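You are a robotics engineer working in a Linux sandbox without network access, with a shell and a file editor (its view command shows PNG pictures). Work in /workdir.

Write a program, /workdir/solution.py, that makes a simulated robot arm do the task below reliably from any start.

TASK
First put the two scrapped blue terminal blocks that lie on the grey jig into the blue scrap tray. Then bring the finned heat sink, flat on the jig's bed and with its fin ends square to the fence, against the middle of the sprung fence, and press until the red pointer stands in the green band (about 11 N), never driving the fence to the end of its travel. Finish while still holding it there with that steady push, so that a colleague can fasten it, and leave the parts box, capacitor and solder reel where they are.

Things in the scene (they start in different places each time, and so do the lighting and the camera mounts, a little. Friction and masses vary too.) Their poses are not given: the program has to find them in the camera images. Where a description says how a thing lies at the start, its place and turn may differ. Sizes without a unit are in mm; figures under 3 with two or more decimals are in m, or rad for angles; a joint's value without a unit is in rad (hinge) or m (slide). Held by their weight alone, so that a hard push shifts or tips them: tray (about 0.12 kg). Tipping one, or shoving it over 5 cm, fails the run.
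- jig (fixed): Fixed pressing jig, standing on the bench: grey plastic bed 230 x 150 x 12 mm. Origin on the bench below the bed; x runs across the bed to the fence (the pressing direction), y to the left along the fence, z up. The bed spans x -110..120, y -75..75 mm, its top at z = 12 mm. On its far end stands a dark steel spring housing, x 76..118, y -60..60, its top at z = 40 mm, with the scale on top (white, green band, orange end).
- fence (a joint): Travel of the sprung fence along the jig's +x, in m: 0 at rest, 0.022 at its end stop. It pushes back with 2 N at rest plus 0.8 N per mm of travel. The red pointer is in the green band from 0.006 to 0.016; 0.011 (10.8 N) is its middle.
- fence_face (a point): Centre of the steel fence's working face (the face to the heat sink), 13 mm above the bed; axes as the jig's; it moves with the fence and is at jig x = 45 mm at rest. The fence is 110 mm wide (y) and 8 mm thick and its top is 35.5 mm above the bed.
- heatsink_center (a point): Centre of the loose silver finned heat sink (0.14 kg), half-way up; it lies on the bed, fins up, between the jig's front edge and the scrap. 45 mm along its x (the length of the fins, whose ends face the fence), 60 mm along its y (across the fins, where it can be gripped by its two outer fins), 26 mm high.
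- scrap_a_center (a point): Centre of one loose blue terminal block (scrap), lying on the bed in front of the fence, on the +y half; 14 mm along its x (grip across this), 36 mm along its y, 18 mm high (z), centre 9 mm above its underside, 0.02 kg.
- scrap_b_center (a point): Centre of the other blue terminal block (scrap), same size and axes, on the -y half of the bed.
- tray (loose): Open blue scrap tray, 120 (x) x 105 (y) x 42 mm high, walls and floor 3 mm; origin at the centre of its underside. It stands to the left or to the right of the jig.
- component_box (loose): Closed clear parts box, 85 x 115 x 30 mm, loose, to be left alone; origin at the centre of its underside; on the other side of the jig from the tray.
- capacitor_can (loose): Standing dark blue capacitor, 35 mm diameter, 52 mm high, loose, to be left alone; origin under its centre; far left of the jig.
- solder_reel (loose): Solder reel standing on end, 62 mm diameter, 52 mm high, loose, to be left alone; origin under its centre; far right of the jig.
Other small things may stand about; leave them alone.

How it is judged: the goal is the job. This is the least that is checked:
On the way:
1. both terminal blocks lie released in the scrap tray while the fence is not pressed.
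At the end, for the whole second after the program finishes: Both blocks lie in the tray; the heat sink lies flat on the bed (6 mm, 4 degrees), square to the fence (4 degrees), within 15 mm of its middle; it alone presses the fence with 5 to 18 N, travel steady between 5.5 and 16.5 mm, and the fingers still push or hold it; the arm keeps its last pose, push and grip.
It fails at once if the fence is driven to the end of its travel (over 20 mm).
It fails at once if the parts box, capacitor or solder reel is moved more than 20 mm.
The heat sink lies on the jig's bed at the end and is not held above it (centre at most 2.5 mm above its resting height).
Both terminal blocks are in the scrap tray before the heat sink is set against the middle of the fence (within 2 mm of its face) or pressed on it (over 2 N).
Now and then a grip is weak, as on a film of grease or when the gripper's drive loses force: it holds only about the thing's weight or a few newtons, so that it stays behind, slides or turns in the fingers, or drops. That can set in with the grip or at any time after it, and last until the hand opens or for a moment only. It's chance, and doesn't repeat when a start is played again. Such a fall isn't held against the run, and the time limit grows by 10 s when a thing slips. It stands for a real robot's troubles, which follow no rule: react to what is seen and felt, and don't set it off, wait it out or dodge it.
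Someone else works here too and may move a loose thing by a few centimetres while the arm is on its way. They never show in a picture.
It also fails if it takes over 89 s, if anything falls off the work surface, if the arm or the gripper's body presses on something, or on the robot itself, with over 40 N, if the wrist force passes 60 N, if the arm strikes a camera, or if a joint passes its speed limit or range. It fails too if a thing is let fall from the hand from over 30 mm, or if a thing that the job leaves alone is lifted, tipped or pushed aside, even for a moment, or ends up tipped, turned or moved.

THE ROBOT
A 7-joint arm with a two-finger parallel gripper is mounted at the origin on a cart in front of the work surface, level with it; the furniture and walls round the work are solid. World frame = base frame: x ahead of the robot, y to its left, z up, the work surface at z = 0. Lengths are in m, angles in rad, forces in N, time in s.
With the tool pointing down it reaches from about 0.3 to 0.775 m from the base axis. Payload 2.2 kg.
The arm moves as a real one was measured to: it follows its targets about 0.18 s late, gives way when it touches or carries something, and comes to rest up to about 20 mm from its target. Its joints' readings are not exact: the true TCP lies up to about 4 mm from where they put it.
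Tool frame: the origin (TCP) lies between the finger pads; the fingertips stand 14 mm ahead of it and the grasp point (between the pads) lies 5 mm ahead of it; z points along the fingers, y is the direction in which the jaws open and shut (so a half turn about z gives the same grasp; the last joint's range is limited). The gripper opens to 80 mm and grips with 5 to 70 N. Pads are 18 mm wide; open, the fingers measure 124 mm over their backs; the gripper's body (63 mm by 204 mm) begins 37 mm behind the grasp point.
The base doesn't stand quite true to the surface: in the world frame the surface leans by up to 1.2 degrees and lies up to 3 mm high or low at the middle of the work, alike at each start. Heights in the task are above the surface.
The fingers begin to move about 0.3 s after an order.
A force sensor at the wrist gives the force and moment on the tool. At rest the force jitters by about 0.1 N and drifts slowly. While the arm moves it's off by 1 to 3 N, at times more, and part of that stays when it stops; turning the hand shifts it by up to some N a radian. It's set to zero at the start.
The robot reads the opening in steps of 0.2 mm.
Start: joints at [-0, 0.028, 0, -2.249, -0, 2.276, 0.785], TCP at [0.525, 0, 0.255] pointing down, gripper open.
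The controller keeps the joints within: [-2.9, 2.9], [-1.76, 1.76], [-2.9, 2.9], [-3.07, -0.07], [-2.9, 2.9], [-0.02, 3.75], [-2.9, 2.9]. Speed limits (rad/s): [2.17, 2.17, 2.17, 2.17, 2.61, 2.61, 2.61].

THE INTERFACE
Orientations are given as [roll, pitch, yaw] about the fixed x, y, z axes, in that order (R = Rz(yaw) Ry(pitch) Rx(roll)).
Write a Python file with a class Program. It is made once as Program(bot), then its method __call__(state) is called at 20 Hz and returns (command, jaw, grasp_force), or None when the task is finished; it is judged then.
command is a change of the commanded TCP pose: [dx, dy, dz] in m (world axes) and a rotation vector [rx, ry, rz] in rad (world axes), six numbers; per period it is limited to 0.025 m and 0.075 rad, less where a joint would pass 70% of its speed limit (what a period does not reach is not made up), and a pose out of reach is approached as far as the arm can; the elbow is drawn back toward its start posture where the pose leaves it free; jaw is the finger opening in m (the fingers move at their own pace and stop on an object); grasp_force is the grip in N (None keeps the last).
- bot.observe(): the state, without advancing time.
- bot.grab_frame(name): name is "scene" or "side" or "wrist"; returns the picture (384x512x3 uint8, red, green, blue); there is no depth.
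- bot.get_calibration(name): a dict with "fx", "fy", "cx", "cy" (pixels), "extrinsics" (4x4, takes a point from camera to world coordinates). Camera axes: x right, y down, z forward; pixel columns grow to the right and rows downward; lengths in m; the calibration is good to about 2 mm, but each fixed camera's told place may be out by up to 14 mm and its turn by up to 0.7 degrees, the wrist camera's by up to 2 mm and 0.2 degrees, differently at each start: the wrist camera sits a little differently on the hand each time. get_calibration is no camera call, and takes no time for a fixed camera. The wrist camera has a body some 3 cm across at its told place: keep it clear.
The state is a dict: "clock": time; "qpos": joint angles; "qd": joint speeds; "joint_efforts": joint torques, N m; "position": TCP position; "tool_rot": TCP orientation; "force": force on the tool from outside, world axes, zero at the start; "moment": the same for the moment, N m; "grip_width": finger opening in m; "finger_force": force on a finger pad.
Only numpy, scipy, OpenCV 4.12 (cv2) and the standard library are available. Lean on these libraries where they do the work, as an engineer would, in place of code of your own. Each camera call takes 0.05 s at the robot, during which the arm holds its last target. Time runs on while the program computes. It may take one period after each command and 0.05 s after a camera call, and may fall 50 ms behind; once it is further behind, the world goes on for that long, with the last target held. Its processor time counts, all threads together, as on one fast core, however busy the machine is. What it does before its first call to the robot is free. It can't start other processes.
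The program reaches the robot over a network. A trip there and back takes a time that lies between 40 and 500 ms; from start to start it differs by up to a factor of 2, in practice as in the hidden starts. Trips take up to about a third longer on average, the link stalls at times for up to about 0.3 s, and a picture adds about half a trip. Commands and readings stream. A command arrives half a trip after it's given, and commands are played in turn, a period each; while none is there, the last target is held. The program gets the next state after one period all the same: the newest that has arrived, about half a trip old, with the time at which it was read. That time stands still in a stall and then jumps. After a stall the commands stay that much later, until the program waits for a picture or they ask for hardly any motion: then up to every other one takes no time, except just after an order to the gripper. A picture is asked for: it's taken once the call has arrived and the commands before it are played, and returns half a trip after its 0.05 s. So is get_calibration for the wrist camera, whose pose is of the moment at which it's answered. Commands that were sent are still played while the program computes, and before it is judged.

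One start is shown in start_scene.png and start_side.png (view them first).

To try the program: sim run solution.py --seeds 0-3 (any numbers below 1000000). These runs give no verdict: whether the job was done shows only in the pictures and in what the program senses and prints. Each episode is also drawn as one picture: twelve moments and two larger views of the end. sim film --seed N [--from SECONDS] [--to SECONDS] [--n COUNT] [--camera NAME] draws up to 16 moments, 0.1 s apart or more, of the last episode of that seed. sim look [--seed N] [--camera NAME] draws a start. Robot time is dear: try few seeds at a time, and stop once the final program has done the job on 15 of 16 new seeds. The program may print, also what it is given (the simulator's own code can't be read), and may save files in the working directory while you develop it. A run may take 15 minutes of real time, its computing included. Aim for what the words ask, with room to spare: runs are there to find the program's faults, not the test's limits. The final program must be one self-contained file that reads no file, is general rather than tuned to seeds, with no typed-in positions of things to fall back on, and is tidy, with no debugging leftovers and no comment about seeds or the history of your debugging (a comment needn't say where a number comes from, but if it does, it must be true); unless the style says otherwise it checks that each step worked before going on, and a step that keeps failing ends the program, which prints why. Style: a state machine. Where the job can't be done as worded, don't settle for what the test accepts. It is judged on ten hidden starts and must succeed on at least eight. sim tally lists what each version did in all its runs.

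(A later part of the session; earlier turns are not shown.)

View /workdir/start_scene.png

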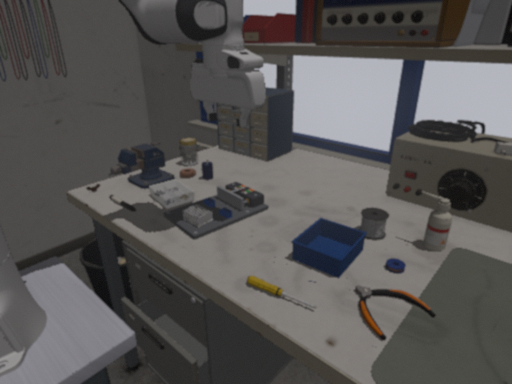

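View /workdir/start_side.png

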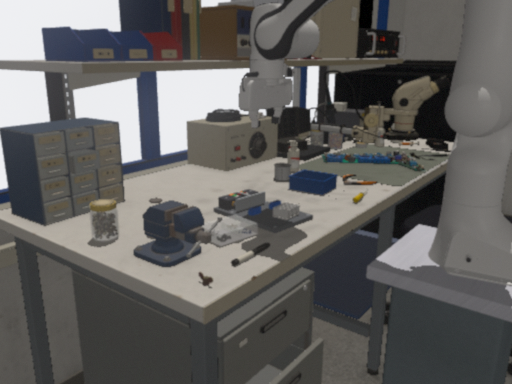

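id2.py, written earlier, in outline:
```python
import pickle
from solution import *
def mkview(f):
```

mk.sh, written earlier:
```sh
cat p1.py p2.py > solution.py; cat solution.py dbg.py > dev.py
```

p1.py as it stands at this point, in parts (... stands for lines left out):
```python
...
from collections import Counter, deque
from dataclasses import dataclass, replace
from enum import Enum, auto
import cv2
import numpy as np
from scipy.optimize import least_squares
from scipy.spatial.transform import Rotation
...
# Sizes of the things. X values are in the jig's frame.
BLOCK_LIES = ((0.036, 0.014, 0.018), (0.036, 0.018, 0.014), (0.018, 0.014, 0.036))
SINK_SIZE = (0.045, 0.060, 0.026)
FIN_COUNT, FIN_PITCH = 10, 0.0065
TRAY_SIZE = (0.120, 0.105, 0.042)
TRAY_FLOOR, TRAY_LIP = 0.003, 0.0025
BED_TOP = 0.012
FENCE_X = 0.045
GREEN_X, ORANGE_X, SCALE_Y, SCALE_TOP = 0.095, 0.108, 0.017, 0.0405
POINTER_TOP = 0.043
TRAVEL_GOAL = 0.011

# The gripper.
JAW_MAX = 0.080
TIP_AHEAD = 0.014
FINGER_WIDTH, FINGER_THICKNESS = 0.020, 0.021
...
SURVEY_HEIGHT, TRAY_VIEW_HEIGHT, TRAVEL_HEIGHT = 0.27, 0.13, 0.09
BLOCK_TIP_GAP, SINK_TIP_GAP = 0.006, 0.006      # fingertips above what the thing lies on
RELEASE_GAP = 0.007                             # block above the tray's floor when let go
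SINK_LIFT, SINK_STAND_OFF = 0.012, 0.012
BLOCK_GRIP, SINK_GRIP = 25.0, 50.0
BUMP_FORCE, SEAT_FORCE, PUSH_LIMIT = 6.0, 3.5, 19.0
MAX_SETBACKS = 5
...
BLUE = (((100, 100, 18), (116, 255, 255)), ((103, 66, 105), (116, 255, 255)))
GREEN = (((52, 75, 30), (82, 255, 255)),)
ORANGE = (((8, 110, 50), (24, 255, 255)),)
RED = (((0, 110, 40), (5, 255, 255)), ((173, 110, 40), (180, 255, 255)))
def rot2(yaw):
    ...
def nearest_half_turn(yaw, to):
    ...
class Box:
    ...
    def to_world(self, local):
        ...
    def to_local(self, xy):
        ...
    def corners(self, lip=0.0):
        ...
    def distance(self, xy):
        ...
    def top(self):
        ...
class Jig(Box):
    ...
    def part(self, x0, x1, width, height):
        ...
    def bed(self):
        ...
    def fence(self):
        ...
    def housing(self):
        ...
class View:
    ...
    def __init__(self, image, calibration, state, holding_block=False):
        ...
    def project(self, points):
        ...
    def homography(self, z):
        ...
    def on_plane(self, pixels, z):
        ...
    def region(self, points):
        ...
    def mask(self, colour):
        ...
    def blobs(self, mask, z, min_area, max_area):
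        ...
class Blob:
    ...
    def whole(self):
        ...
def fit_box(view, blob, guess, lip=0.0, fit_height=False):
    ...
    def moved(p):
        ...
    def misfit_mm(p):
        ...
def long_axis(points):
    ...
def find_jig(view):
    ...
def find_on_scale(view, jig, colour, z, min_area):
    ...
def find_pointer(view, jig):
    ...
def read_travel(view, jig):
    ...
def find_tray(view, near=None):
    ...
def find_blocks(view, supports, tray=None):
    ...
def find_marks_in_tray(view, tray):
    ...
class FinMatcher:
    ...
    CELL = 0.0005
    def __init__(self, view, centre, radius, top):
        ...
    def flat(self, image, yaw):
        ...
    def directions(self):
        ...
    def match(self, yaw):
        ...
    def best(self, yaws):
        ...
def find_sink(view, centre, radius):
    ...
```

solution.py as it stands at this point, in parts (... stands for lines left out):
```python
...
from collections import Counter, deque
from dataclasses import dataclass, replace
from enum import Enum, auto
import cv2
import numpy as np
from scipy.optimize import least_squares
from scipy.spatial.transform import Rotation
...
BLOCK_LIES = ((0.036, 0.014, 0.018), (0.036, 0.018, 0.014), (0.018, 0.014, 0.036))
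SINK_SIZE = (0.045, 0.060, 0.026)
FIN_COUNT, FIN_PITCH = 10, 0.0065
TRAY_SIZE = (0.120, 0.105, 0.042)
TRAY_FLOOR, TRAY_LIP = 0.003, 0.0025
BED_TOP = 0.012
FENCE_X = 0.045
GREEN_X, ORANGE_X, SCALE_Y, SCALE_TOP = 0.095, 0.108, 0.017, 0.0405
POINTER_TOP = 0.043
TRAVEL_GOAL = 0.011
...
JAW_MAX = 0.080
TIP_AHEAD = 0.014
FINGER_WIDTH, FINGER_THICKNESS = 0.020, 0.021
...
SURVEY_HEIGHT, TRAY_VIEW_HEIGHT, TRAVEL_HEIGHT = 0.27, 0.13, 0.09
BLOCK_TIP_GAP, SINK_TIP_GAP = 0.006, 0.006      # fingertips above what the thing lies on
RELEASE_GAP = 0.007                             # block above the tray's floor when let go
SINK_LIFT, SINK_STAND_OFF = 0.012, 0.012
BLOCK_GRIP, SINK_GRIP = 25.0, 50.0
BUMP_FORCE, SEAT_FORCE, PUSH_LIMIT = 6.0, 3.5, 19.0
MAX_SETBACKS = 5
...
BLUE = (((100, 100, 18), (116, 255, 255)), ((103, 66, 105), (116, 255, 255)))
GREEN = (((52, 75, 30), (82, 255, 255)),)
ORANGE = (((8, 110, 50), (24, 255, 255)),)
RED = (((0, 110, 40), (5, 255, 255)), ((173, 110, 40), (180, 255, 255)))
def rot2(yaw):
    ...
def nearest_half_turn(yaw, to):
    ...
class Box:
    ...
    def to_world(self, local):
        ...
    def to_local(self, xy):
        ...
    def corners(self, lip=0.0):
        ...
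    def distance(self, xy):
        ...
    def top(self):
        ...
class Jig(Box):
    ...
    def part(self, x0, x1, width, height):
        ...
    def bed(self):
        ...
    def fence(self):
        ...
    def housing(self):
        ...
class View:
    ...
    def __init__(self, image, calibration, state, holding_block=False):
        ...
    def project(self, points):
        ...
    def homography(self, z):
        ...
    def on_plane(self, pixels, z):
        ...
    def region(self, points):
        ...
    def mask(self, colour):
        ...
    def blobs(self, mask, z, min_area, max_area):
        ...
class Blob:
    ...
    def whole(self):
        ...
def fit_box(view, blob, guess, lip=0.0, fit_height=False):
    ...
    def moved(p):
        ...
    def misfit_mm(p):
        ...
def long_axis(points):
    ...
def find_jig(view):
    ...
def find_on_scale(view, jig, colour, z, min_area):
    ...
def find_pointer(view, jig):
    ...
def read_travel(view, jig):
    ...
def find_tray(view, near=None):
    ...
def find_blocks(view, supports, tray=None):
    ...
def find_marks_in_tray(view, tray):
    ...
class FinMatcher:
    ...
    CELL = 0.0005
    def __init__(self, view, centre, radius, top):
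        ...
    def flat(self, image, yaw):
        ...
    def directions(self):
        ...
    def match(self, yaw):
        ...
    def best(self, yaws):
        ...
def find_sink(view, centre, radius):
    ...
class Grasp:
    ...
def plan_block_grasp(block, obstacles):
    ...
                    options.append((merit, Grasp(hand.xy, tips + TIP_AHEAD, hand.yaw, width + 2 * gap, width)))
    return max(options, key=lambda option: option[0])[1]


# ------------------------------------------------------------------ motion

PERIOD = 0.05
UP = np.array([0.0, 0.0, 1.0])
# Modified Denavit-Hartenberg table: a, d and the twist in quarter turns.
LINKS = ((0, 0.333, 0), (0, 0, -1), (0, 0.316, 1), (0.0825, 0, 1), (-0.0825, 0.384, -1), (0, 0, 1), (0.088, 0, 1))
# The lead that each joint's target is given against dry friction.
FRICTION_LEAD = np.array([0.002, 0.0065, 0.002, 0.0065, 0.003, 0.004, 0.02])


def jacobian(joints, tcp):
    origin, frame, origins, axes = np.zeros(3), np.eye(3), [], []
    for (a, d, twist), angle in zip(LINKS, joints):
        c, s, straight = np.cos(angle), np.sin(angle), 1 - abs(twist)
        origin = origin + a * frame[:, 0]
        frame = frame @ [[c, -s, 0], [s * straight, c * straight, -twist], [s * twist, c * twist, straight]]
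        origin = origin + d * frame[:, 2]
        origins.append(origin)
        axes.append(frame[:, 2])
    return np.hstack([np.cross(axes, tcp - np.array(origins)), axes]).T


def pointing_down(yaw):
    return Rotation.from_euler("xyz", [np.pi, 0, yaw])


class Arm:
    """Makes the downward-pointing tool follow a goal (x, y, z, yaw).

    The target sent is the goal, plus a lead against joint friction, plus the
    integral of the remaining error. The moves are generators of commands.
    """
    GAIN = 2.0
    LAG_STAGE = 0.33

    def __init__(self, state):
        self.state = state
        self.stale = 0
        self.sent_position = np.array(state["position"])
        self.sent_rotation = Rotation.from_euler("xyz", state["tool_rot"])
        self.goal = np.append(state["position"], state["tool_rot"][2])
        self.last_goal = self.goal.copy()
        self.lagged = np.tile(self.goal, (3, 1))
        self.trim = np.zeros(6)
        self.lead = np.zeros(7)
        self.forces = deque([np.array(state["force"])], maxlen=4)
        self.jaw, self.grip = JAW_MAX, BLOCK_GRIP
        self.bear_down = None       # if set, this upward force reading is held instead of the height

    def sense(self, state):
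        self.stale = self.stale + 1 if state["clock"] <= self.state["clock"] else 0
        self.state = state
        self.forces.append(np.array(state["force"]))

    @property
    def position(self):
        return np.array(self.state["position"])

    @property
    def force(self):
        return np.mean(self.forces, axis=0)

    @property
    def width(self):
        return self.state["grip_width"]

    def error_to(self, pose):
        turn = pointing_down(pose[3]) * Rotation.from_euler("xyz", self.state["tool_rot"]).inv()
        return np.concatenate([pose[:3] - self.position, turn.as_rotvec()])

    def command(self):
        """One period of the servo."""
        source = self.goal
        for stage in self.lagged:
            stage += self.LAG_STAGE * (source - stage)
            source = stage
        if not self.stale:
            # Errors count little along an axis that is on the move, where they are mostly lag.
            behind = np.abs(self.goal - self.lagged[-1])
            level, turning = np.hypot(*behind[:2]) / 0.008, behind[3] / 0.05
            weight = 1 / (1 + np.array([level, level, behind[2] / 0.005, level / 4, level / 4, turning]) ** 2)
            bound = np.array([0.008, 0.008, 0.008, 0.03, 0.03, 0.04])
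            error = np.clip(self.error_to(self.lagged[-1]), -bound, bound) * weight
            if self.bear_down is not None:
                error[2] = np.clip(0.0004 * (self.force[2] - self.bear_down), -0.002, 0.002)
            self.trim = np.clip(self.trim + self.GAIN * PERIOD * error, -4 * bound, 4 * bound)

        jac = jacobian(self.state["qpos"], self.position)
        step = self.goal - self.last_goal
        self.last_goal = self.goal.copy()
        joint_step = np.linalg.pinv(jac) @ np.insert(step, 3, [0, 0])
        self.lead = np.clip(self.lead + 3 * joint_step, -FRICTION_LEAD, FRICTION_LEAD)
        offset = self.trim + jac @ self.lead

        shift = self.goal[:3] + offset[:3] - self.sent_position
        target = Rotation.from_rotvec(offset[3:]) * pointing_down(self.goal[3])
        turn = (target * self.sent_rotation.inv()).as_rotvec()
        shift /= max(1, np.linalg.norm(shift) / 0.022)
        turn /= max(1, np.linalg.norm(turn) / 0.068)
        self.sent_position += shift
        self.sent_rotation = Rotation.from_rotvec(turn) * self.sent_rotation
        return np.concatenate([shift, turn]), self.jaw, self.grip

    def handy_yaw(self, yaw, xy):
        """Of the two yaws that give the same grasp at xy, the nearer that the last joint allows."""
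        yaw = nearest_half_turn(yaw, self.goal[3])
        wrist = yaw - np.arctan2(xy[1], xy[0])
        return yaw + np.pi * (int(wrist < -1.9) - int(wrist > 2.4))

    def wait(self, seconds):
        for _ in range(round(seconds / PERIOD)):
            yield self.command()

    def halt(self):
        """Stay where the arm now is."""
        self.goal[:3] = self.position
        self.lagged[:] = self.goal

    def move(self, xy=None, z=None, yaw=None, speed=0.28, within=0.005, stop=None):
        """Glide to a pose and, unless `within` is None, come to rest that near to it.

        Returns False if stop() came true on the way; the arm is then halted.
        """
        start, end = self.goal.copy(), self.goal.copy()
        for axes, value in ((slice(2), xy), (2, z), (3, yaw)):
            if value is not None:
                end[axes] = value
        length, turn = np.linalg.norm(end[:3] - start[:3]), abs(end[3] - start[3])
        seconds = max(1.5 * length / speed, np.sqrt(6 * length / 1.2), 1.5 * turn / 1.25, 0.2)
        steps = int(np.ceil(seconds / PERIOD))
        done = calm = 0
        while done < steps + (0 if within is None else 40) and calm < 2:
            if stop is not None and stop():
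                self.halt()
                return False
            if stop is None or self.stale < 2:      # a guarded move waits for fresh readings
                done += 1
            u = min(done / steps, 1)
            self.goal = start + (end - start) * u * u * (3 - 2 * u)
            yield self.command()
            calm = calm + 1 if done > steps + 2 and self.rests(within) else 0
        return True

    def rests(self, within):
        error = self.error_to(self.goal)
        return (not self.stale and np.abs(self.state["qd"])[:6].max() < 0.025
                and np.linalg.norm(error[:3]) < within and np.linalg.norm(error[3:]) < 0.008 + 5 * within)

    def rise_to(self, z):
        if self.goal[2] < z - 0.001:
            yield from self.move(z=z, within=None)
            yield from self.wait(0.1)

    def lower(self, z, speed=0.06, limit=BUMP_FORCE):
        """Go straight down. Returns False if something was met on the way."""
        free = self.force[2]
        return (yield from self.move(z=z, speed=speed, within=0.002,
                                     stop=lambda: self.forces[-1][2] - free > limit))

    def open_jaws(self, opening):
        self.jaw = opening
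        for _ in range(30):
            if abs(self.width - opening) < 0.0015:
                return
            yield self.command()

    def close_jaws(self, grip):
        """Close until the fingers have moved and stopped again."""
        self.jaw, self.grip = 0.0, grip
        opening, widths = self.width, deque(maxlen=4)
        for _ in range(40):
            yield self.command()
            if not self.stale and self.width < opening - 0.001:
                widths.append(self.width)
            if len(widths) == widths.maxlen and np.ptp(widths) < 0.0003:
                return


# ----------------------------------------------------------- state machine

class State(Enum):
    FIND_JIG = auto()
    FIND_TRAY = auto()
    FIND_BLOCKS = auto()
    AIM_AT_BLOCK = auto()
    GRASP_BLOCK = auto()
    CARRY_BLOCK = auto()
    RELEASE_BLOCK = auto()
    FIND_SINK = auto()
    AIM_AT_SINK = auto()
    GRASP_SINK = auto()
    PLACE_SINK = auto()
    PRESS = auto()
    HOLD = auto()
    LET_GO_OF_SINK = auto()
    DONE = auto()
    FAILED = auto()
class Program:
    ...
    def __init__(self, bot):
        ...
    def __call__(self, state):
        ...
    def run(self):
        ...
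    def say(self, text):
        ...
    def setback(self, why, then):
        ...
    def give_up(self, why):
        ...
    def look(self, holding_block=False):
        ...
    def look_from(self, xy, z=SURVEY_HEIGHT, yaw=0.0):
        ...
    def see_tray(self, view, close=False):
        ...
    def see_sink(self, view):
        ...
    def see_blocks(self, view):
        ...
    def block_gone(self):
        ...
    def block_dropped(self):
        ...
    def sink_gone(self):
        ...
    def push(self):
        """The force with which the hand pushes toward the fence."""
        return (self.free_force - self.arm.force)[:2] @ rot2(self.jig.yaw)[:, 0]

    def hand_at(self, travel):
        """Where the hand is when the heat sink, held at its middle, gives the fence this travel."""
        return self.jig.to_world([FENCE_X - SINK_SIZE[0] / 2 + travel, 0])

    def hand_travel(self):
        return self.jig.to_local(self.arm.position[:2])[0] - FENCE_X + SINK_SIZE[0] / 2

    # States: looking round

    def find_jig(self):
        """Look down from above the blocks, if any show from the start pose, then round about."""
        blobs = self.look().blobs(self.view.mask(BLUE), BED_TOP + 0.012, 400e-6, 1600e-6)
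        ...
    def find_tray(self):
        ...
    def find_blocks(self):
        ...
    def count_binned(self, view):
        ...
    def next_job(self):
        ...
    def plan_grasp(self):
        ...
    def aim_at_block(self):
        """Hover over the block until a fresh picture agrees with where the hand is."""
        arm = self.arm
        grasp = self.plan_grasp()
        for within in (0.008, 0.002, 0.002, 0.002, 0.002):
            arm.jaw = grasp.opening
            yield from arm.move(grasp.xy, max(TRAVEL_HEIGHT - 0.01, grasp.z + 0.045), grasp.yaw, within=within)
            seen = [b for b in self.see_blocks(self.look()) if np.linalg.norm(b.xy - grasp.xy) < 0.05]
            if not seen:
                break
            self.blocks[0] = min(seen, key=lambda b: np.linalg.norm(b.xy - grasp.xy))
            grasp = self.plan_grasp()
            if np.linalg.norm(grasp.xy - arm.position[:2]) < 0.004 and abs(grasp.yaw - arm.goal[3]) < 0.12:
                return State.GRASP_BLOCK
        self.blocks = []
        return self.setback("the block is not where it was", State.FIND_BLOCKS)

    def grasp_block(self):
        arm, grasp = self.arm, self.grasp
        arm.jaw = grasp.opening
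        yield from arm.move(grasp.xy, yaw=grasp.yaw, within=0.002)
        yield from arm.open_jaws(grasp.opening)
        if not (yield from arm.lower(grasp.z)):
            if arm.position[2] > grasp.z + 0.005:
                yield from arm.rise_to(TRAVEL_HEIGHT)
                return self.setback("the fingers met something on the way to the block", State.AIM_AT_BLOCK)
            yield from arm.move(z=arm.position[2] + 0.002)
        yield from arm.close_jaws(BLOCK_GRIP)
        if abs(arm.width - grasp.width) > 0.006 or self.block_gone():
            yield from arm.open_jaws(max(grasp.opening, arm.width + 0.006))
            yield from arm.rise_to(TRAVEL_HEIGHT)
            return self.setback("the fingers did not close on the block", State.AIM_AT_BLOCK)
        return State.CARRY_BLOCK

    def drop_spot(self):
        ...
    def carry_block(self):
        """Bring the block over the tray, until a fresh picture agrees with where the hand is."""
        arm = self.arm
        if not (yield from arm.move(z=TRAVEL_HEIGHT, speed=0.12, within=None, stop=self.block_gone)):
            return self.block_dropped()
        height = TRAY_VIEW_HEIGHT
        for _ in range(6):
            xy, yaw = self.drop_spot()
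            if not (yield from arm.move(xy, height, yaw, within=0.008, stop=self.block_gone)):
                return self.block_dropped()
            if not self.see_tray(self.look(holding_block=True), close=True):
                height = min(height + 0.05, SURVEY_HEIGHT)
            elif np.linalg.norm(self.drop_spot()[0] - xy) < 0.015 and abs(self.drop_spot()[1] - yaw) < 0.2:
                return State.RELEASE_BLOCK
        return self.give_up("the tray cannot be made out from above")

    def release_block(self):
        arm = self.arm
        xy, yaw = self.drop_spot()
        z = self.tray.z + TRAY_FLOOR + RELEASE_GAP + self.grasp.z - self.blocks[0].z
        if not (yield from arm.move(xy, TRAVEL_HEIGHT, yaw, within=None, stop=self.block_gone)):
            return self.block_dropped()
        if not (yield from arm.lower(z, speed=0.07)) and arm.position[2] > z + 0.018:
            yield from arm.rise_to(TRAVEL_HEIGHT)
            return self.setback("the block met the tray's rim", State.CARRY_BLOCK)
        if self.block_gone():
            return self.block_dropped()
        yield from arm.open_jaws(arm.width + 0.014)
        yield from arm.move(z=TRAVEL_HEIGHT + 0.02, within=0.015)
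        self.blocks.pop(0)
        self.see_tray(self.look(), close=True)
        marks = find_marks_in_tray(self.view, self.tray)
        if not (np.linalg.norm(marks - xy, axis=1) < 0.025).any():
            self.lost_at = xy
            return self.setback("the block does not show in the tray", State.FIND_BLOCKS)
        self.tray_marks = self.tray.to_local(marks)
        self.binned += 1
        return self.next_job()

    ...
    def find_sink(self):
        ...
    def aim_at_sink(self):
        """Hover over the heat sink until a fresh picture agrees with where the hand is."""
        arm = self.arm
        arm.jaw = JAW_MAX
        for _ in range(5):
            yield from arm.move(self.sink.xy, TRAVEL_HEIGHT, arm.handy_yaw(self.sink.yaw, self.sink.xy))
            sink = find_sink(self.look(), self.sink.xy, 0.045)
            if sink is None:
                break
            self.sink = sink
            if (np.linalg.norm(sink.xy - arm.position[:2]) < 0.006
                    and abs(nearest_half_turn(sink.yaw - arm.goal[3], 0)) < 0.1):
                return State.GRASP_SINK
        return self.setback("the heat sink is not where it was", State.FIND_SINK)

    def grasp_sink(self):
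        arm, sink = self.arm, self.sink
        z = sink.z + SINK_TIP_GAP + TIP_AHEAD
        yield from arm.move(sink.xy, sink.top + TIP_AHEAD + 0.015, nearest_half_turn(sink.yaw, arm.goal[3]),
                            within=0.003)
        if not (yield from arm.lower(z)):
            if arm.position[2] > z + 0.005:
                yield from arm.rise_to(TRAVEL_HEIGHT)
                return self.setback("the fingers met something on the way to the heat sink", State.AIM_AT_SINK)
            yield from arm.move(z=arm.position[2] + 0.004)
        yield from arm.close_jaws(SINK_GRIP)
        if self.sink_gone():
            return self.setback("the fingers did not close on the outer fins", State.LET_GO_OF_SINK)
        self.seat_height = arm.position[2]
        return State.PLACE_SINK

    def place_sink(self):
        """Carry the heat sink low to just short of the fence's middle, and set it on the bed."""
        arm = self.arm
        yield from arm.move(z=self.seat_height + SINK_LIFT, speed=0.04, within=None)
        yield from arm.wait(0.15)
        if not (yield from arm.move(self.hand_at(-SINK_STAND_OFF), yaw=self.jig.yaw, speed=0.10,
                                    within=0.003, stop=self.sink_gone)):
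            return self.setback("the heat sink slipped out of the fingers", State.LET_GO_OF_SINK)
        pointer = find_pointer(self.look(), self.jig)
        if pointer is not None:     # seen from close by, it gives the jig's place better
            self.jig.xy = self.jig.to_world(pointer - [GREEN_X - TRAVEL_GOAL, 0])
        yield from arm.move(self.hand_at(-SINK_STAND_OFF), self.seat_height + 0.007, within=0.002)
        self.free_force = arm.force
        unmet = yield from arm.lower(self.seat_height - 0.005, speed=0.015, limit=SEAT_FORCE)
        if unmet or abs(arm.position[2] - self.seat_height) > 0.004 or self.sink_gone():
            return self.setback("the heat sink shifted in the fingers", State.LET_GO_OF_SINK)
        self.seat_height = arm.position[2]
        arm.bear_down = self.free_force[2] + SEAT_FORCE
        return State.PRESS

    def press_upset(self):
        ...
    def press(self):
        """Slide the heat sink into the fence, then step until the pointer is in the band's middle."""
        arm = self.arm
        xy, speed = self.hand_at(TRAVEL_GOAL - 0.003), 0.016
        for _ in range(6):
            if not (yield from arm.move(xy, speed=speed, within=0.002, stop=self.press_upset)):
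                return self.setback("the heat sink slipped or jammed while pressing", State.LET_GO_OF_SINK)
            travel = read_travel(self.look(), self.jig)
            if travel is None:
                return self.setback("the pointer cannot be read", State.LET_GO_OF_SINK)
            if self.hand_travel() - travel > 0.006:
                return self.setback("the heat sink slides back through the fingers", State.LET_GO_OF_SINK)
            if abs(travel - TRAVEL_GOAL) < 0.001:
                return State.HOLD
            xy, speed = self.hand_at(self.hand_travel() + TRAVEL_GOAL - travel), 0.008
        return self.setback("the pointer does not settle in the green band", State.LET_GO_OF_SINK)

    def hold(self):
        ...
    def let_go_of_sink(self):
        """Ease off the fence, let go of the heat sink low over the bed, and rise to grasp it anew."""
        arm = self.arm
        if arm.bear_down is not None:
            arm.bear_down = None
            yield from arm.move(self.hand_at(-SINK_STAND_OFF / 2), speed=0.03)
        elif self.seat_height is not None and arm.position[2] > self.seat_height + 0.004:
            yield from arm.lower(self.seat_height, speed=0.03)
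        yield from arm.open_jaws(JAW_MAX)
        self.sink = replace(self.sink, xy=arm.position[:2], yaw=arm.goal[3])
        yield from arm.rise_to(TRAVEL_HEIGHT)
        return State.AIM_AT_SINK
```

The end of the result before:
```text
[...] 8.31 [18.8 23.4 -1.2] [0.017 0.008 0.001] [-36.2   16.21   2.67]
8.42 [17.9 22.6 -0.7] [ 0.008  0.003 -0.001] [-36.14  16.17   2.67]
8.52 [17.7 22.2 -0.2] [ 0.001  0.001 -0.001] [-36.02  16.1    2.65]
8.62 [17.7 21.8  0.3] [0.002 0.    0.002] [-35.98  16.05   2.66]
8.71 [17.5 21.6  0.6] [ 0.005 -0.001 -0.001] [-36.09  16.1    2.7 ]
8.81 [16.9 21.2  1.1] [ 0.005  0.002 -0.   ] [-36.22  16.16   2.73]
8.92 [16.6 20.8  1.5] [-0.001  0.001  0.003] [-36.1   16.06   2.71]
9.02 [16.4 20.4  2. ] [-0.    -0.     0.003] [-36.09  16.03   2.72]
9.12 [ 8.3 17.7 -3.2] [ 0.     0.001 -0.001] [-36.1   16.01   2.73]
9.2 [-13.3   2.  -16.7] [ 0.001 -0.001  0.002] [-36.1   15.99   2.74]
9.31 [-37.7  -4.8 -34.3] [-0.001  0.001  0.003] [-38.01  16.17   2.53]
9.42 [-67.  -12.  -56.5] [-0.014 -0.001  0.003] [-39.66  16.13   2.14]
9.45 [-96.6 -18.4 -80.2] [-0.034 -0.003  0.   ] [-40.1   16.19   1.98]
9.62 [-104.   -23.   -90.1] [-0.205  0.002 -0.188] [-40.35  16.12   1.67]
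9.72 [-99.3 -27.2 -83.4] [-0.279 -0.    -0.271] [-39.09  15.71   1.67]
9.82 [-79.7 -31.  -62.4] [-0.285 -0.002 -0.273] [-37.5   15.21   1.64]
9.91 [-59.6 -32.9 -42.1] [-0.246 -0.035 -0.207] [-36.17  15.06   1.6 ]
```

```bash
cd /workdir; sed -i '/^for f in F:/,/^lead=/{/^lead=/!d}; /^for d in (1,2,3,4):/,$d' id2.py; cat >> id2.py <<'E'
P=np.array([l[1]['position'] for l in L]);m=np.where((t>1)&(t<47))[0]
for h in (0,.1,.2056):
 JJ=np.array([jacobian(q,p+[0,0,h]) for q,p in zip(Q,P)])
 Gv=np.einsum('nki,nkj->nij',JJ[:,:3],JJ[:,:3]);Gw=np.einsum('nki,nkj->nij',JJ[:,3:],JJ[:,3:]);mv=lambda G,x:np.einsum('nij,nj->ni',G,x)
 for d in (2,3,4):
  E=np.roll(QD,d,0)-Q;X=[];Y=[]
  g=np.c_[np.sin(Q[:,1]),np.cos(Q[:,1]),np.sin(Q[:,1]-Q[:,3]),np.cos(Q[:,1]-Q[:,3]),np.cos(Q[:,6]),np.sin(Q[:,6]),t*0+1]
  for k,j in enumerate((1,3,5)):
    o=np.eye(3)[k];w=1/(1+np.abs(V).max(1)/.1)
    X.append((w[:,None]*np.c_[mv(Gv,E)[:,j],mv(Gw,E)[:,j],-mv(Gv,V)[:,j],-mv(Gw,V)[:,j],np.outer(E[:,j],o),-np.outer(V[:,j],o),np.kron(o,g)])[m]);Y.append((w*TAU[:,j])[m])
  X=np.vstack(X);Y=np.hstack(Y);x=np.linalg.lstsq(X,Y,rcond=None)[0];print(h,d,x[:10].round(1),(X@x-Y).std().round(3))
for kx in (400,750):
 for d in (2,3,4):
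  E=np.roll(QD,d,0)-Q
  T=mv(kx*Gv+15*Gw+np.diag([40,30,50,25,35,25,10]),E)-mv(37*Gv+2*Gw+np.diag([4,6,5,5,3,2,1]),V)
  for j in range(7):
    k=(np.abs(V[:,j])>.012)&(t<47)&(t>1)&(np.abs(V).max(1)<.25);X=np.c_[V[:,j],np.sign(V[:,j]),t*0+1,A[:,j]]
    x=np.linalg.lstsq(X[k],T[k,j],rcond=None)[0];print(kx,d,j+1,x.round(2),(X[k]@x-T[k,j]).std().round(2))
E
python3 id2.py
```

```text
0 2 [132.5   2.5  11.7  -0.8  23.9  29.2  15.7   5.2   6.1   1.4] 0.212
0 3 [198.8   4.2  17.1   0.2  28.1  29.2  19.4   6.3   6.7   2. ] 0.171
0 4 [260.    4.7  17.9   0.   34.4  26.2  23.3   7.    6.1   2.2] 0.163
0.1 2 [149.4   7.4  15.4  -0.6  20.5  32.   15.6   4.5   6.4   1.4] 0.21
0.1 3 [227.3  11.9  22.1   0.7  22.4  33.2  19.    5.2   7.2   1.8] 0.167
0.1 4 [302.6  15.2  23.9   0.7  26.3  30.8  22.1   5.7   6.5   1.8] 0.159
0.2056 2 [160.4  10.2  18.7  -0.7  17.5  35.7  15.2   3.8   6.8   1.2] 0.21
0.2056 3 [241.5  16.1  25.6   0.7  17.9  38.9  18.1   4.3   7.7   1.5] 0.171
0.2056 4 [317.1  20.8  26.8   0.7  20.1  38.4  20.1   4.8   6.9   1.2] 0.166
400 2 1 [48.44 -0.21 -0.62  5.47] 1.95
400 2 2 [ 4.78  2.59 -1.53  3.25] 0.93
400 2 3 [63.49 -0.88 -0.47  6.85] 1.54
400 2 4 [10.03  0.6   0.34  1.58] 0.68
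400 2 5 [10.07  0.79 -0.08  0.73] 0.96
400 2 6 [ 0.26  0.63 -0.35  0.14] 0.23
400 2 7 [0.74 0.67 0.17 0.4 ] 0.42
400 3 1 [37.36 -0.08 -0.52  4.21] 1.53
400 3 2 [ 2.73  2.15 -1.32  2.53] 0.76
400 3 3 [49.21 -0.67 -0.43  5.15] 1.27
400 3 4 [8.39 0.61 0.41 1.33] 0.52
400 3 5 [ 5.68  0.78 -0.12  0.4 ] 0.82
400 3 6 [-0.18  0.61 -0.34  0.1 ] 0.2
400 3 7 [0.15 0.6  0.12 0.21] 0.24
400 4 1 [26.43  0.03 -0.45  3.01] 1.17
400 4 2 [ 0.08  1.77 -1.14  1.76] 0.71
400 4 3 [35.81 -0.5  -0.38  3.43] 1.03
400 4 4 [6.67 0.59 0.49 1.02] 0.39
400 4 5 [ 1.75  0.75 -0.14  0.1 ] 0.68
400 4 6 [-0.62  0.58 -0.34  0.05] 0.18
400 4 7 [-0.41  0.54  0.08  0.06] 0.13
750 2 1 [94.07 -0.7  -1.11  9.01] 3.14
750 2 2 [15.91  4.08 -2.61  5.51] 1.55
750 2 3 [132.33  -2.24  -1.21  11.18] 2.92
750 2 4 [19.86  0.61  0.45  1.83] 1.59
750 2 5 [8.19 0.99 0.06 0.75] 1.49
750 2 6 [-2.49  0.52 -0.27 -0.17] 0.33
750 2 7 [0.69 0.67 0.17 0.4 ] 0.42
750 3 1 [76.26 -0.49 -0.94  6.84] 2.45
750 3 2 [12.63  3.36 -2.26  4.31] 1.24
750 3 3 [108.79  -1.86  -1.11   8.48] 2.41
750 3 4 [17.42  0.63  0.58  1.46] 1.27
750 3 5 [4.79 0.94 0.01 0.45] 1.26
750 3 6 [-2.49  0.51 -0.27 -0.15] 0.29
750 3 7 [0.1  0.6  0.12 0.21] 0.24
750 4 1 [58.6  -0.3  -0.81  4.79] 1.87
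750 4 2 [ 8.37  2.73 -1.96  3.05] 1.12
750 4 3 [86.32 -1.54 -1.01  5.76] 1.94
750 4 4 [14.88  0.61  0.73  1.01] 0.95
750 4 5 [ 1.64  0.86 -0.04  0.15] 1.03
750 4 6 [-2.46  0.49 -0.26 -0.13] 0.24
750 4 7 [-0.45  0.54  0.08  0.06] 0.13
```

```bash
cd /workdir; sed -i '/^P=np.array/,$d' id2.py; cat > id3.py <<'E'
from id2 import *
P=np.array([l[1]['position'] for l in L]);dt=.025
tt=np.arange(.5,47,dt);ip=lambda Y,x:np.stack([np.interp(x,t,Y[:,j]) for j in range(Y.shape[1])],-1)
Qg=ip(Q,tt);Pg=ip(P,tt);JJ=np.array([jacobian(q,p+[0,0,.1]) for q,p in zip(Qg,Pg)]);JT=np.array([jacobian(q,p) for q,p in zip(Qg,Pg)])
Gv=np.einsum('nki,nkj->nij',JJ[:,:3],JJ[:,:3]);Gw=np.einsum('nki,nkj->nij',JJ[:,3:],JJ[:,3:])
x0=np.r_[np.log([350,15,30,1,4,.15, 40,30,50,25,35,25,10, 6,6,5,6,3,2,1, .6,1,.6,.7,.6,.55,.55, .5,.7,.5,.4,.1,.1,.1]),np.zeros(7)]
def sim(X):
    p=np.exp(X[:,:34]);b=X[:,34:];n=len(X);dg=lambda v:v[:,:,None]*np.eye(7);c=lambda k:p[:,k,None,None]
    U=np.stack([ip(QD,tt-d) for d in p[:,5]],1);q=np.tile(Qg[0],(n,1));v=q*0;O=[]
    Kq,Dq,f,I=dg(p[:,6:13]),dg(p[:,13:20]),p[:,20:27],dg(p[:,27:34])
    for i in range(len(tt)):
        K=c(0)*Gv[i]+c(1)*Gw[i]+Kq;M=c(4)*Gv[i]+I;A=M/dt+c(2)*Gv[i]+c(3)*Gw[i]+Dq+K*dt
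        r=np.einsum('nij,nj->ni',M,v)/dt+np.einsum('nij,nj->ni',K,U[i]-q)+b
        for _ in range(6):
            for j in range(7):
                s=r[:,j]-(A[:,j]*v).sum(1)+A[:,j,j]*v[:,j];v[:,j]=(s-np.clip(s,-f[:,j],f[:,j]))/A[:,j,j]
        q=q+v*dt;O.append((q-Qg[i])@JT[i].T*[1e3,1e3,1e3,200,200,60])
    return np.c_[np.stack(O,1).reshape(n,-1),(X-x0)*4]
def jac(x): R=sim(np.vstack([x,x+np.eye(len(x))*.01]));return (R[1:]-R[0]).T/.01
s=least_squares(lambda x:sim(x[None])[0],x0,jac,loss='soft_l1',max_nfev=25)
r=s.fun[:-41].reshape(-1,6);print(r.std(0),np.median(np.abs(r),0));print(np.exp(s.x[:6]));print(np.exp(s.x[6:34]).reshape(4,7));print(s.x[34:]);np.save('data/model.npy',s.x)
E
OMP_NUM_THREADS=1 python3 id3.py
```

```text
[1.3232 4.0624 2.1909 0.4132 0.4114 1.0337] [0.3056 0.5089 0.6879 0.2806 0.269  0.1996]
[299.6571  15.3482  25.9058   1.6708   2.777    0.2002]
[[ 97.3268  14.7443  39.2206  22.6532 128.4543  18.3783   7.4519]
 [ 19.7131   3.102   12.2446   3.9631  25.7072   1.3494   1.4829]
 [  1.3093   0.8993   0.4813   0.8291   3.3678   0.4955   0.4698]
 [  2.2809   0.7381   0.8607   0.2866   0.0982   0.0906   0.0926]]
[ 0.7129  0.733  -0.0558 -0.4849  0.2766  0.1723 -0.0571]
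```

```bash
cd /workdir; python3 - <<'E'
s=open('p2.py').read()
a=s.index("# The lead that each");b=s.index("\n\ndef jacobian")
s=s[:a]+'''# The arm acts like springs at the joints and at the hand that pull against dry friction (N m).
JOINT_STIFFNESS = np.diag([40.0, 18.0, 45.0, 23.0, 35.0, 19.0, 8.0])
HAND_STIFFNESS = np.diag([300.0, 300.0, 300.0, 15.0, 15.0, 15.0])
HAND_ABOVE_TCP = np.array([0.0, 0.0, 0.1])
JOINT_FRICTION = np.array([0.4, 0.9, 0.4, 0.8, 0.5, 0.5, 0.45])
'''+s[b:]
s=s.replace("UP = np.array([0.0, 0.0, 1.0])\n","")
s=s.replace('''    The target sent is the goal, plus a lead against joint friction, plus the
    integral of the remaining error. The moves are generators of commands.
    """
    GAIN = 2.0
    LAG_STAGE = 0.33
''','''    The target sent is the goal, plus a lead against joint friction, plus PI
    feedback on the remaining error. The moves are generators of commands.
    """
    P_GAIN, I_GAIN = 0.5, 2.0
    LAG_STAGE = 0.33
    LEAD, TURNOVER, NUDGE, GATE, LAT = 0.8, 0.002, 0.1, 0.005, 1.0
''')
s=s.replace("self.lead = np.zeros(7)","self.error = np.zeros(6)\n        self.sliding = np.zeros(7)  # which way each joint is being driven, -1 to 1")
a=s.index("            level, turning =");b=s.index("        shift = self.goal[:3] + offset")
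s=s[:a]+'''            level, plumb, turning = np.hypot(*behind[:2]) / self.GATE, behind[2] / self.GATE, behind[3] / 0.05
            weight = 1 / (1 + np.array([level, level, plumb, level / 4, level / 4, turning]) ** 2)
            bound = np.array([0.008, 0.008, 0.008, 0.03, 0.03, 0.04])
            self.error = np.clip(self.error_to(self.lagged[-1]), -bound, bound) * weight
            if self.bear_down is not None:
                self.error[2] = np.clip(0.0006 * (self.force[2] - self.bear_down), -0.003, 0.003)
            self.trim = np.clip(self.trim + self.I_GAIN * PERIOD * self.error, -6 * bound, 6 * bound)

        jac = jacobian(self.state["qpos"], self.position)
        step = np.insert(self.goal - self.last_goal, 3, [0, 0]) + self.NUDGE * self.error
        self.last_goal = self.goal.copy()
        self.sliding = np.clip(self.sliding + np.linalg.pinv(jac) @ step / self.TURNOVER, -1, 1)
        hand = jacobian(self.state["qpos"], self.position + HAND_ABOVE_TCP)
        stiffness = JOINT_STIFFNESS + hand.T @ HAND_STIFFNESS @ hand
        lead = jac @ np.linalg.solve(stiffness, JOINT_FRICTION * self.sliding)
        offset = self.LEAD * lead + self.P_GAIN * self.error + self.trim

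'''+s[b:]
open('p2.py','w').write(s)
E
sh mk.sh; cat > tune.py <<'E'
from solution import *
import multiprocessing as mp,sys
np.set_printoptions(precision=3,suppress=True,linewidth=190)
def fk(q):
    o,fr=np.zeros(3),np.eye(3)
    for (a,d,t),an in zip(LINKS,q):
        c,s,k=np.cos(an),np.sin(an),1-abs(t);o=o+a*fr[:,0];fr=fr@[[c,-s,0],[s*k,c*k,-t],[s*t,c*t,k]];o=o+d*fr[:,2]
    return o+.2056*fr[:,2],Rotation.from_matrix(fr@RZ)
RZ=Rotation.from_euler('z',-np.pi/4).as_matrix()
NAMES='P_GAIN I_GAIN LAG_STAGE LEAD TURNOVER NUDGE GATE'.split()
def ep(seed):
    r=np.random.default_rng(seed);q=np.array([0,.03,0,-2.25,0,2.276,.785]);v=q*0;qd=q.copy();cp,cr=fk(q)
    f=np.array([.45,.9,.45,.83,.6,.5,.47])*r.uniform(.85,1.2,7);b=np.array([0,.73,0,-.48,0,.17,-.05]);d=[3,4,4,6][seed%4];pipe=deque([np.zeros(6)]*d);clock=[0]
    def st(): p,R=fk(q);return dict(clock=clock[0],qpos=q,qd=v.copy(),position=p,tool_rot=R.as_euler('xyz'),force=np.zeros(3),grip_width=0)
    arm=Arm(st());ph=[None];fin=[]
    def prog():
        for k in range(2):
            xy=np.array([r.uniform(.45,.62),r.uniform(-.15,.05)]);yaw=r.choice([-1.3,1.3])
            yield from arm.move(xy+[r.uniform(-.05,.05),.15],.12,0,within=.015)
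            yield from arm.move(xy,.08,yaw,within=.008);yield from arm.wait(.1);xy=xy+r.normal(0,.003,2)
            yield from arm.move(xy,.07,within=.003);ph[0]=('d',k)
            yield from arm.lower(.032,speed=.05);fin.append(np.linalg.norm(arm.error_to(arm.goal)[:3]));yield from arm.wait(.6);ph[0]=('u',k)
            yield from arm.move(z=.09,speed=.1,within=None);yield from arm.wait(.2);ph[0]=None
    E={}
    for c in prog():
        pipe.append(c[0]);u=pipe.popleft();cp=cp+u[:3];cr=Rotation.from_rotvec(u[3:])*cr
        p,R=fk(qd);qd=qd+np.linalg.pinv(jacobian(qd,p))@np.r_[cp-p,(cr*R.inv()).as_rotvec()]
        J=jacobian(q,arm.position+[0,0,.1]);Gv=J[:3].T@J[:3];Gw=J[3:].T@J[3:];dt=.025
        K=300*Gv+15.3*Gw+np.diag([40,14.7,45,22.6,35,18.4,7.5]);M=2.8*Gv+np.diag([.7,.74,.6,.29,.1,.09,.09]);A=M/dt+26*Gv+1.67*Gw+np.diag([6,3.1,6,4,3,1.35,1.5])+K*dt
        for _ in range(2):
            rr=M@v/dt+K@(qd-q)+b
            for _ in range(5):
                for j in range(7):
                    s=rr[j]-A[j]@v+A[j,j]*v[j];v[j]=(s-max(-f[j],min(f[j],s)))/A[j,j]
            q=q+v*dt
        clock[0]+=.05;arm.sense(st())
        if ph[0] and arm.position[2]<.063: E[ph[0]]=max(E.get(ph[0],0),np.linalg.norm(arm.position[:2]-arm.goal[:2])*1e3)
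    return [clock[0],np.mean([E['d',k] for k in(0,1)]),np.mean([E['u',k] for k in(0,1)]),np.mean(fin)*1e3]
def ev(x,seeds=range(8)):
    for n,a in zip(NAMES,np.exp(x)): setattr(Arm,n,a)
    m=np.mean([ep(s) for s in seeds],0);return m@[.25,1,.6,.5],m
if __name__=='__main__':
    x=np.log([.5,2,.33,.8,.002,.05,.005]);sg=np.array([.6,.4,.12,.25,.7,1,.6]);r=np.random.default_rng(0);print(ev(x))
    with mp.Pool(4) as P:
        for it in range(12):
            X=x+sg*r.normal(size=(24,7));R=P.map(ev,X);o=np.argsort([a[0] for a in R])[:6];sg=.7*sg+.3*np.sqrt(((X[o]-x)**2).mean(0));x=X[o].mean(0);print(np.exp(x).round(4).tolist(),R[o[0]],flush=True)
E
time OMP_NUM_THREADS=1 OPENBLAS_NUM_THREADS=1 python3 tune.py
```

```text
(np.float64(8.993111996940911), array([16.9  ,  2.224,  3.252,  1.187]))
[0.3687, 1.7338, 0.3334, 0.9517, 0.0016, 0.0388, 0.0041] (np.float64(8.185584317529019), array([16.825,  2.11 ,  2.193,  1.108]))
[0.3079, 1.5736, 0.2923, 1.05, 0.0009, 0.0408, 0.0037] (np.float64(7.046871634734872), array([16.075,  1.569,  1.55 ,  1.058]))
[0.2006, 1.2524, 0.2982, 1.0484, 0.0017, 0.0394, 0.0034] (np.float64(7.27480795731615), array([15.988,  1.284,  2.676,  0.777]))
[0.2216, 1.2268, 0.2911, 1.0276, 0.0011, 0.0301, 0.003] (np.float64(7.047896064141974), array([15.975,  1.226,  2.376,  0.806]))
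[0.2073, 1.1822, 0.29, 1.0562, 0.0009, 0.027, 0.0024] (np.float64(6.894935352114785), array([16.013,  1.415,  1.747,  0.858]))
[0.1275, 1.2698, 0.3021, 1.1028, 0.0006, 0.0295, 0.0026] (np.float64(6.836858314882586), array([15.975,  1.448,  1.597,  0.875]))
[0.1055, 1.2205, 0.2773, 1.0757, 0.0007, 0.0215, 0.0023] (np.float64(6.830078132269014), array([16.238,  1.249,  1.74 ,  0.955]))
[0.0944, 1.1465, 0.2835, 1.0773, 0.0006, 0.0239, 0.003] (np.float64(6.946922064806561), array([16.131,  1.24 ,  1.792,  1.198]))
[0.0841, 1.1512, 0.2818, 1.0921, 0.0008, 0.0271, 0.003] (np.float64(6.72648576871885), array([15.988,  1.125,  2.014,  0.793]))
[0.0635, 1.2567, 0.2931, 1.1045, 0.0008, 0.0364, 0.0028] (np.float64(6.747925467725303), array([15.919,  1.13 ,  2.13 ,  0.721]))
[0.0776, 1.0125, 0.3033, 1.1283, 0.0008, 0.0187, 0.0027] (np.float64(6.764314421277232), array([16.013,  1.232,  1.596,  1.142]))
[0.0502, 0.9083, 0.2956, 1.1198, 0.0006, 0.0153, 0.0027] (np.float64(6.8444008460643335), array([16.275,  1.368,  1.443,  1.083]))

real	3m3.091s
user	11m38.357s
sys	0m0.219s
```

```bash
cd /workdir; python3 - <<'E'
s=open('p2.py').read()
def rep(a,b):
    global s
    assert a in s,a
    s=s.replace(a,b)
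rep('''plus a lead against joint friction, plus PI
    feedback on the remaining error.''','''plus a lead against joint friction and expected
    load, plus the integral of the remaining error.''')
rep('''    P_GAIN, I_GAIN = 0.5, 2.0
    LAG_STAGE = 0.33
    LEAD, TURNOVER, NUDGE, GATE, LAT = 0.8, 0.002, 0.1, 0.005, 1.0
''','''    GAIN = 1.2          # of the integral, per second
    LAG_STAGE = 0.29    # per period, for each of three stages that model the arm's lag
    TURNOVER = 0.0008   # joint motion over which the friction lead builds up
    NUDGE = 0.025       # share of the error that counts as such motion, per period
''')
rep("self.GATE","0.003");rep("self.I_GAIN","self.GAIN")
rep("[0.4, 0.9, 0.4, 0.8, 0.5, 0.5, 0.45]","[0.2, 0.95, 0.2, 0.85, 0.3, 0.52, 0.42]")
rep('''        lead = jac @ np.linalg.solve(stiffness, JOINT_FRICTION * self.sliding)
        offset = self.LEAD * lead + self.P_GAIN * self.error + self.trim
''','''        torque = JOINT_FRICTION * self.sliding
        if self.load is not None:
            torque = torque + jac[:2].T @ self.load(self.goal[:2])
        offset = jac @ np.linalg.solve(stiffness, torque) + self.trim
''')
rep('''instead of the height
''','''instead of the height
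        self.load = None            # if set, gives the level force that the tool must exert at a place
''')
rep('''        yield from arm.move(self.hand_at(-SINK_STAND_OFF), self.seat_height + 0.007, within=0.002)
        self.free_force = arm.force
        unmet = yield from arm.lower(self.seat_height - 0.005, speed=0.015, limit=SEAT_FORCE)
''','''        self.free_force = arm.force
        yield from arm.move(self.hand_at(-SINK_STAND_OFF), speed=0.03, within=None)
        unmet = yield from arm.lower(self.seat_height - 0.012, speed=0.018, limit=SEAT_FORCE)
''')
rep("within=0.003, stop=self.sink_gone","within=0.006, stop=self.sink_gone")
rep("        arm.bear_down = self.free_force[2] + SEAT_FORCE\n","        arm.bear_down, arm.load = self.free_force[2] + SEAT_FORCE, self.spring_load\n")
rep('''            arm.bear_down = None
            yield from arm.move(self.hand_at(-SINK_STAND_OFF / 2), speed=0.03)
''','''            arm.bear_down = None
            yield from arm.move(self.hand_at(-SINK_STAND_OFF / 2), speed=0.03)
            arm.load = None
''')
rep('''    def hand_travel(self):
        return self.jig.to_local(self.arm.position[:2])[0] - FENCE_X + SINK_SIZE[0] / 2
''','''    def travel_at(self, xy):
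        return self.jig.to_local(xy)[0] - FENCE_X + SINK_SIZE[0] / 2

    def spring_load(self, xy):
        """The force that the fence should take with the hand at xy, its preload eased in."""
        travel = self.travel_at(xy)
        return max(0.0, FENCE_PRELOAD + FENCE_STIFFNESS * travel) * rot2(self.jig.yaw)[:, 0]
''')
rep("if self.hand_travel() - travel","if self.travel_at(arm.position[:2]) - travel")
rep("self.hand_at(self.hand_travel() + TRAVEL_GOAL - travel)","self.hand_at(self.travel_at(arm.position[:2]) + TRAVEL_GOAL - travel)")
rep("self.hand_at(TRAVEL_GOAL - 0.003), 0.016","self.hand_at(TRAVEL_GOAL - 0.003), 0.014")
rep("yield from arm.move(grasp.xy, yaw=grasp.yaw, within=0.002)","yield from arm.move(grasp.xy, arm.goal[2] - 0.010, grasp.yaw, speed=0.04, within=0.003)")
rep("speed=0.06, limit","speed=0.05, limit")
rep("speed=speed, within=0.002,\n","speed=speed, within=0.0025,\n")
rep("(0.008, 0.002, 0.002, 0.002, 0.002)","(0.008, 0.004, 0.004, 0.004, 0.004)")
rep("arm.position[:2]) < 0.004 and","arm.position[:2]) < 0.006 and")
rep("arm.position[:2]) < 0.006\n","arm.position[:2]) < 0.008\n")
rep("                            within=0.003)\n        if not (yield from arm.lower(z))","                            speed=0.07, within=0.004)\n        if not (yield from arm.lower(z))")
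rep('''speed=0.12, within=None, stop=self.block_gone)):
            return self.block_dropped()
''','''speed=0.10, within=None, stop=self.block_gone)):
            return self.block_dropped()
        yield from arm.wait(0.15)
''')
rep("TRAVEL_HEIGHT, yaw, within=None","TRAVEL_HEIGHT, yaw, speed=0.12, within=None")
rep("move(z=TRAVEL_HEIGHT + 0.02, within=0.015)","move(z=TRAVEL_HEIGHT + 0.02, speed=0.14, within=0.015)")
rep("self.move(z=z, within=None)\n            yield from self.wait(0.1)","self.move(z=z, speed=0.12, within=None)\n            yield from self.wait(0.15)")
open('p2.py','w').write(s)
s=open('p1.py').read()
rep("FENCE_X = 0.045","FENCE_X, FENCE_PRELOAD, FENCE_STIFFNESS = 0.045, 2.0, 800.0")
open('p1.py','w').write(s)
E
sh mk.sh; cat > st.py <<'E'
import sys,pickle,itertools
from solution import *
for fn in sys.argv[1:]:
  L,F=pickle.load(open(fn,'rb'));o=[]
  for k,g in itertools.groupby(L,lambda l:l[0]):
    g=list(g)
    if k in('GRASP_BLOCK','CARRY_BLOCK','RELEASE_BLOCK','GRASP_SINK'):
      low=[l for l in g if l[1]['position'][2]<.062]
      if low: o.append('%s e%.1f F%.1f'%(k[0]+k[-4],max(np.linalg.norm(l[1]['position'][:2]-low[0][2][:2]) for l in low)*1e3,max(np.linalg.norm(l[1]['force']-g[0][1]['force']) for l in low)))
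  print(fn[-13:],' | '.join(o),'trayz',[round(f[6][1]['z']*1e3,1) for f in F if f[0]=='RELEASE_BLOCK'])
E
sim run dev.py --seeds 1-4 | tee out.txt; python3 st.py $(grep -o 'data/run.*pkl' out.txt)
```

```text
seed 1: ran (49.64 s, 0.4 s of it while the program computed)
  peaks (forces smoothed over 0.04 s; joint_speed as a share of its limit): {'wrist_N': 11.68, 'joint_speed': 0.61}
  printed:
      0.0 s  FIND_JIG
      1.6 s  FIND_TRAY
      1.6 s  FIND_BLOCKS
      1.6 s  AIM_AT_BLOCK
      4.9 s  GRASP_BLOCK
      7.8 s  CARRY_BLOCK
     12.7 s  RELEASE_BLOCK
     17.2 s  AIM_AT_BLOCK
     19.4 s  GRASP_BLOCK
     24.0 s  CARRY_BLOCK
     27.3 s  RELEASE_BLOCK
     32.0 s  FIND_SINK
     33.8 s  AIM_AT_SINK
     35.7 s  GRASP_SINK
     39.3 s  PLACE_SINK
     44.1 s  PRESS
     46.7 s  HOLD
     48.3 s  holding: pointer at 10.8 mm, push 11.8 N
     48.3 s  DONE
    data/run_217507801.pkl
seed 2: ran (58.18 s, 0.38 s of it while the program computed)
  peaks (forces smoothed over 0.04 s; joint_speed as a share of its limit): {'wrist_N': 13.27, 'joint_speed': 0.39}; upsets: ['tray was moved 19 mm at 2.6 s']
  printed:
      0.0 s  FIND_JIG
      1.3 s  FIND_TRAY
      1.3 s  FIND_BLOCKS
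      1.3 s  AIM_AT_BLOCK
      5.3 s  GRASP_BLOCK
      8.5 s  CARRY_BLOCK
     12.7 s  RELEASE_BLOCK
     17.4 s  AIM_AT_BLOCK
     19.6 s  GRASP_BLOCK
     24.3 s  CARRY_BLOCK
     29.4 s  RELEASE_BLOCK
     35.1 s  FIND_SINK
     37.0 s  AIM_AT_SINK
     40.5 s  GRASP_SINK
     43.7 s  PLACE_SINK
     48.2 s  PRESS
     55.2 s  HOLD
     56.8 s  holding: pointer at 11.2 mm, push 11.3 N
     56.8 s  DONE
    data/run_217507799.pkl
seed 3: ran (57.41 s, 0.34 s of it while the program computed)
  peaks (forces smoothed over 0.04 s; joint_speed as a share of its limit): {'wrist_N': 12.6, 'joint_speed': 0.38}; upsets: ['tray was moved 25 mm at 0.8 s']
  printed:
      0.0 s  FIND_JIG
      1.9 s  FIND_TRAY
      3.5 s  FIND_BLOCKS
      3.5 s  AIM_AT_BLOCK
      6.9 s  GRASP_BLOCK
     11.6 s  CARRY_BLOCK
     16.9 s  RELEASE_BLOCK
     21.2 s  AIM_AT_BLOCK
     24.4 s  GRASP_BLOCK
     27.4 s  CARRY_BLOCK
     30.9 s  RELEASE_BLOCK
     35.4 s  FIND_SINK
     38.2 s  AIM_AT_SINK
     40.6 s  GRASP_SINK
     44.1 s  PLACE_SINK
     48.4 s  PRESS
     54.5 s  HOLD
     56.0 s  holding: pointer at 11.2 mm, push 10.8 N
     56.0 s  DONE
    data/run_217507800.pkl
seed 4: ran (89.68 s, 0.62 s of it while the program computed)
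  peaks (forces smoothed over 0.04 s; joint_speed as a share of its limit): {'wrist_N': 12.55, 'joint_speed': 0.31}
  printed:
      0.0 s  FIND_JIG
      1.9 s  FIND_TRAY
      1.9 s  FIND_BLOCKS
      1.9 s  AIM_AT_BLOCK
      5.0 s  GRASP_BLOCK
      8.1 s  CARRY_BLOCK
     11.9 s  RELEASE_BLOCK
     16.5 s  AIM_AT_BLOCK
     20.4 s  GRASP_BLOCK
     24.5 s  CARRY_BLOCK
     29.5 s  RELEASE_BLOCK
     34.1 s  FIND_SINK
     36.1 s  AIM_AT_SINK
     38.0 s  GRASP_SINK
     41.9 s  PLACE_SINK
     46.2 s  PRESS
     50.9 s  the heat sink slides back through the fingers
     50.9 s  LET_GO_OF_SINK
     55.0 s  AIM_AT_SINK
     56.6 s  GRASP_SINK
     60.8 s  PLACE_SINK
     63.9 s  PRESS
     70.1 s  the pointer does not settle in the green band
     70.1 s  LET_GO_OF_SINK
     73.1 s  AIM_AT_SINK
     74.1 s  GRASP_SINK
     78.7 s  PLACE_SINK
     82.1 s  PRESS
     86.7 s  HOLD
    data/run_217507799.pkl
     88.3 s  holding: pointer at 11.4 mm, push 11.6 N
     88.3 s  DONE
    data/run_217507799.pkl
seed 1 drawn, picture: /workdir/pics/film_6_1.png
seed 2 drawn, picture: /workdir/pics/film_6_2.png
seed 3 drawn, picture: /workdir/pics/film_6_3.png
seed 4 drawn, picture: /workdir/pics/film_6_4.png
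4 run
217507801.pkl GL e1.6 F0.8 | CL e1.1 F1.8 | RL e2.4 F8.0 | GL e2.4 F2.7 | CL e2.4 F1.1 | RL e2.7 F1.1 | GS e2.1 F1.1 trayz [np.float64(-8.6), np.float64(0.1)]
217507799.pkl GL e2.7 F0.8 | CL e1.5 F1.2 | RL e2.5 F1.3 | GL e1.7 F6.2 | CL e1.7 F1.6 | RL e2.8 F1.1 | GS e2.2 F1.0 | GS e1.8 F1.4 | GS e2.1 F2.1 trayz [np.float64(-0.4), np.float64(1.9)]
217507800.pkl GL e0.8 F3.0 | CL e1.7 F1.0 | RL e3.0 F1.7 | GL e1.3 F1.0 | CL e0.9 F1.5 | RL e2.6 F0.9 | GS e1.7 F0.8 trayz [np.float64(4.2), np.float64(3.4)]
217507799.pkl GL e2.7 F0.8 | CL e1.5 F1.2 | RL e2.5 F1.3 | GL e1.7 F6.2 | CL e1.7 F1.6 | RL e2.8 F1.1 | GS e2.2 F1.0 | GS e1.8 F1.4 | GS e2.1 F2.1 trayz [np.float64(-0.4), np.float64(1.9)]
217507799.pkl GL e2.7 F0.8 | CL e1.5 F1.2 | RL e2.5 F1.3 | GL e1.7 F6.2 | CL e1.7 F1.6 | RL e2.8 F1.1 | GS e2.2 F1.0 | GS e1.8 F1.4 | GS e2.1 F2.1 trayz [np.float64(-0.4), np.float64(1.9)]
```

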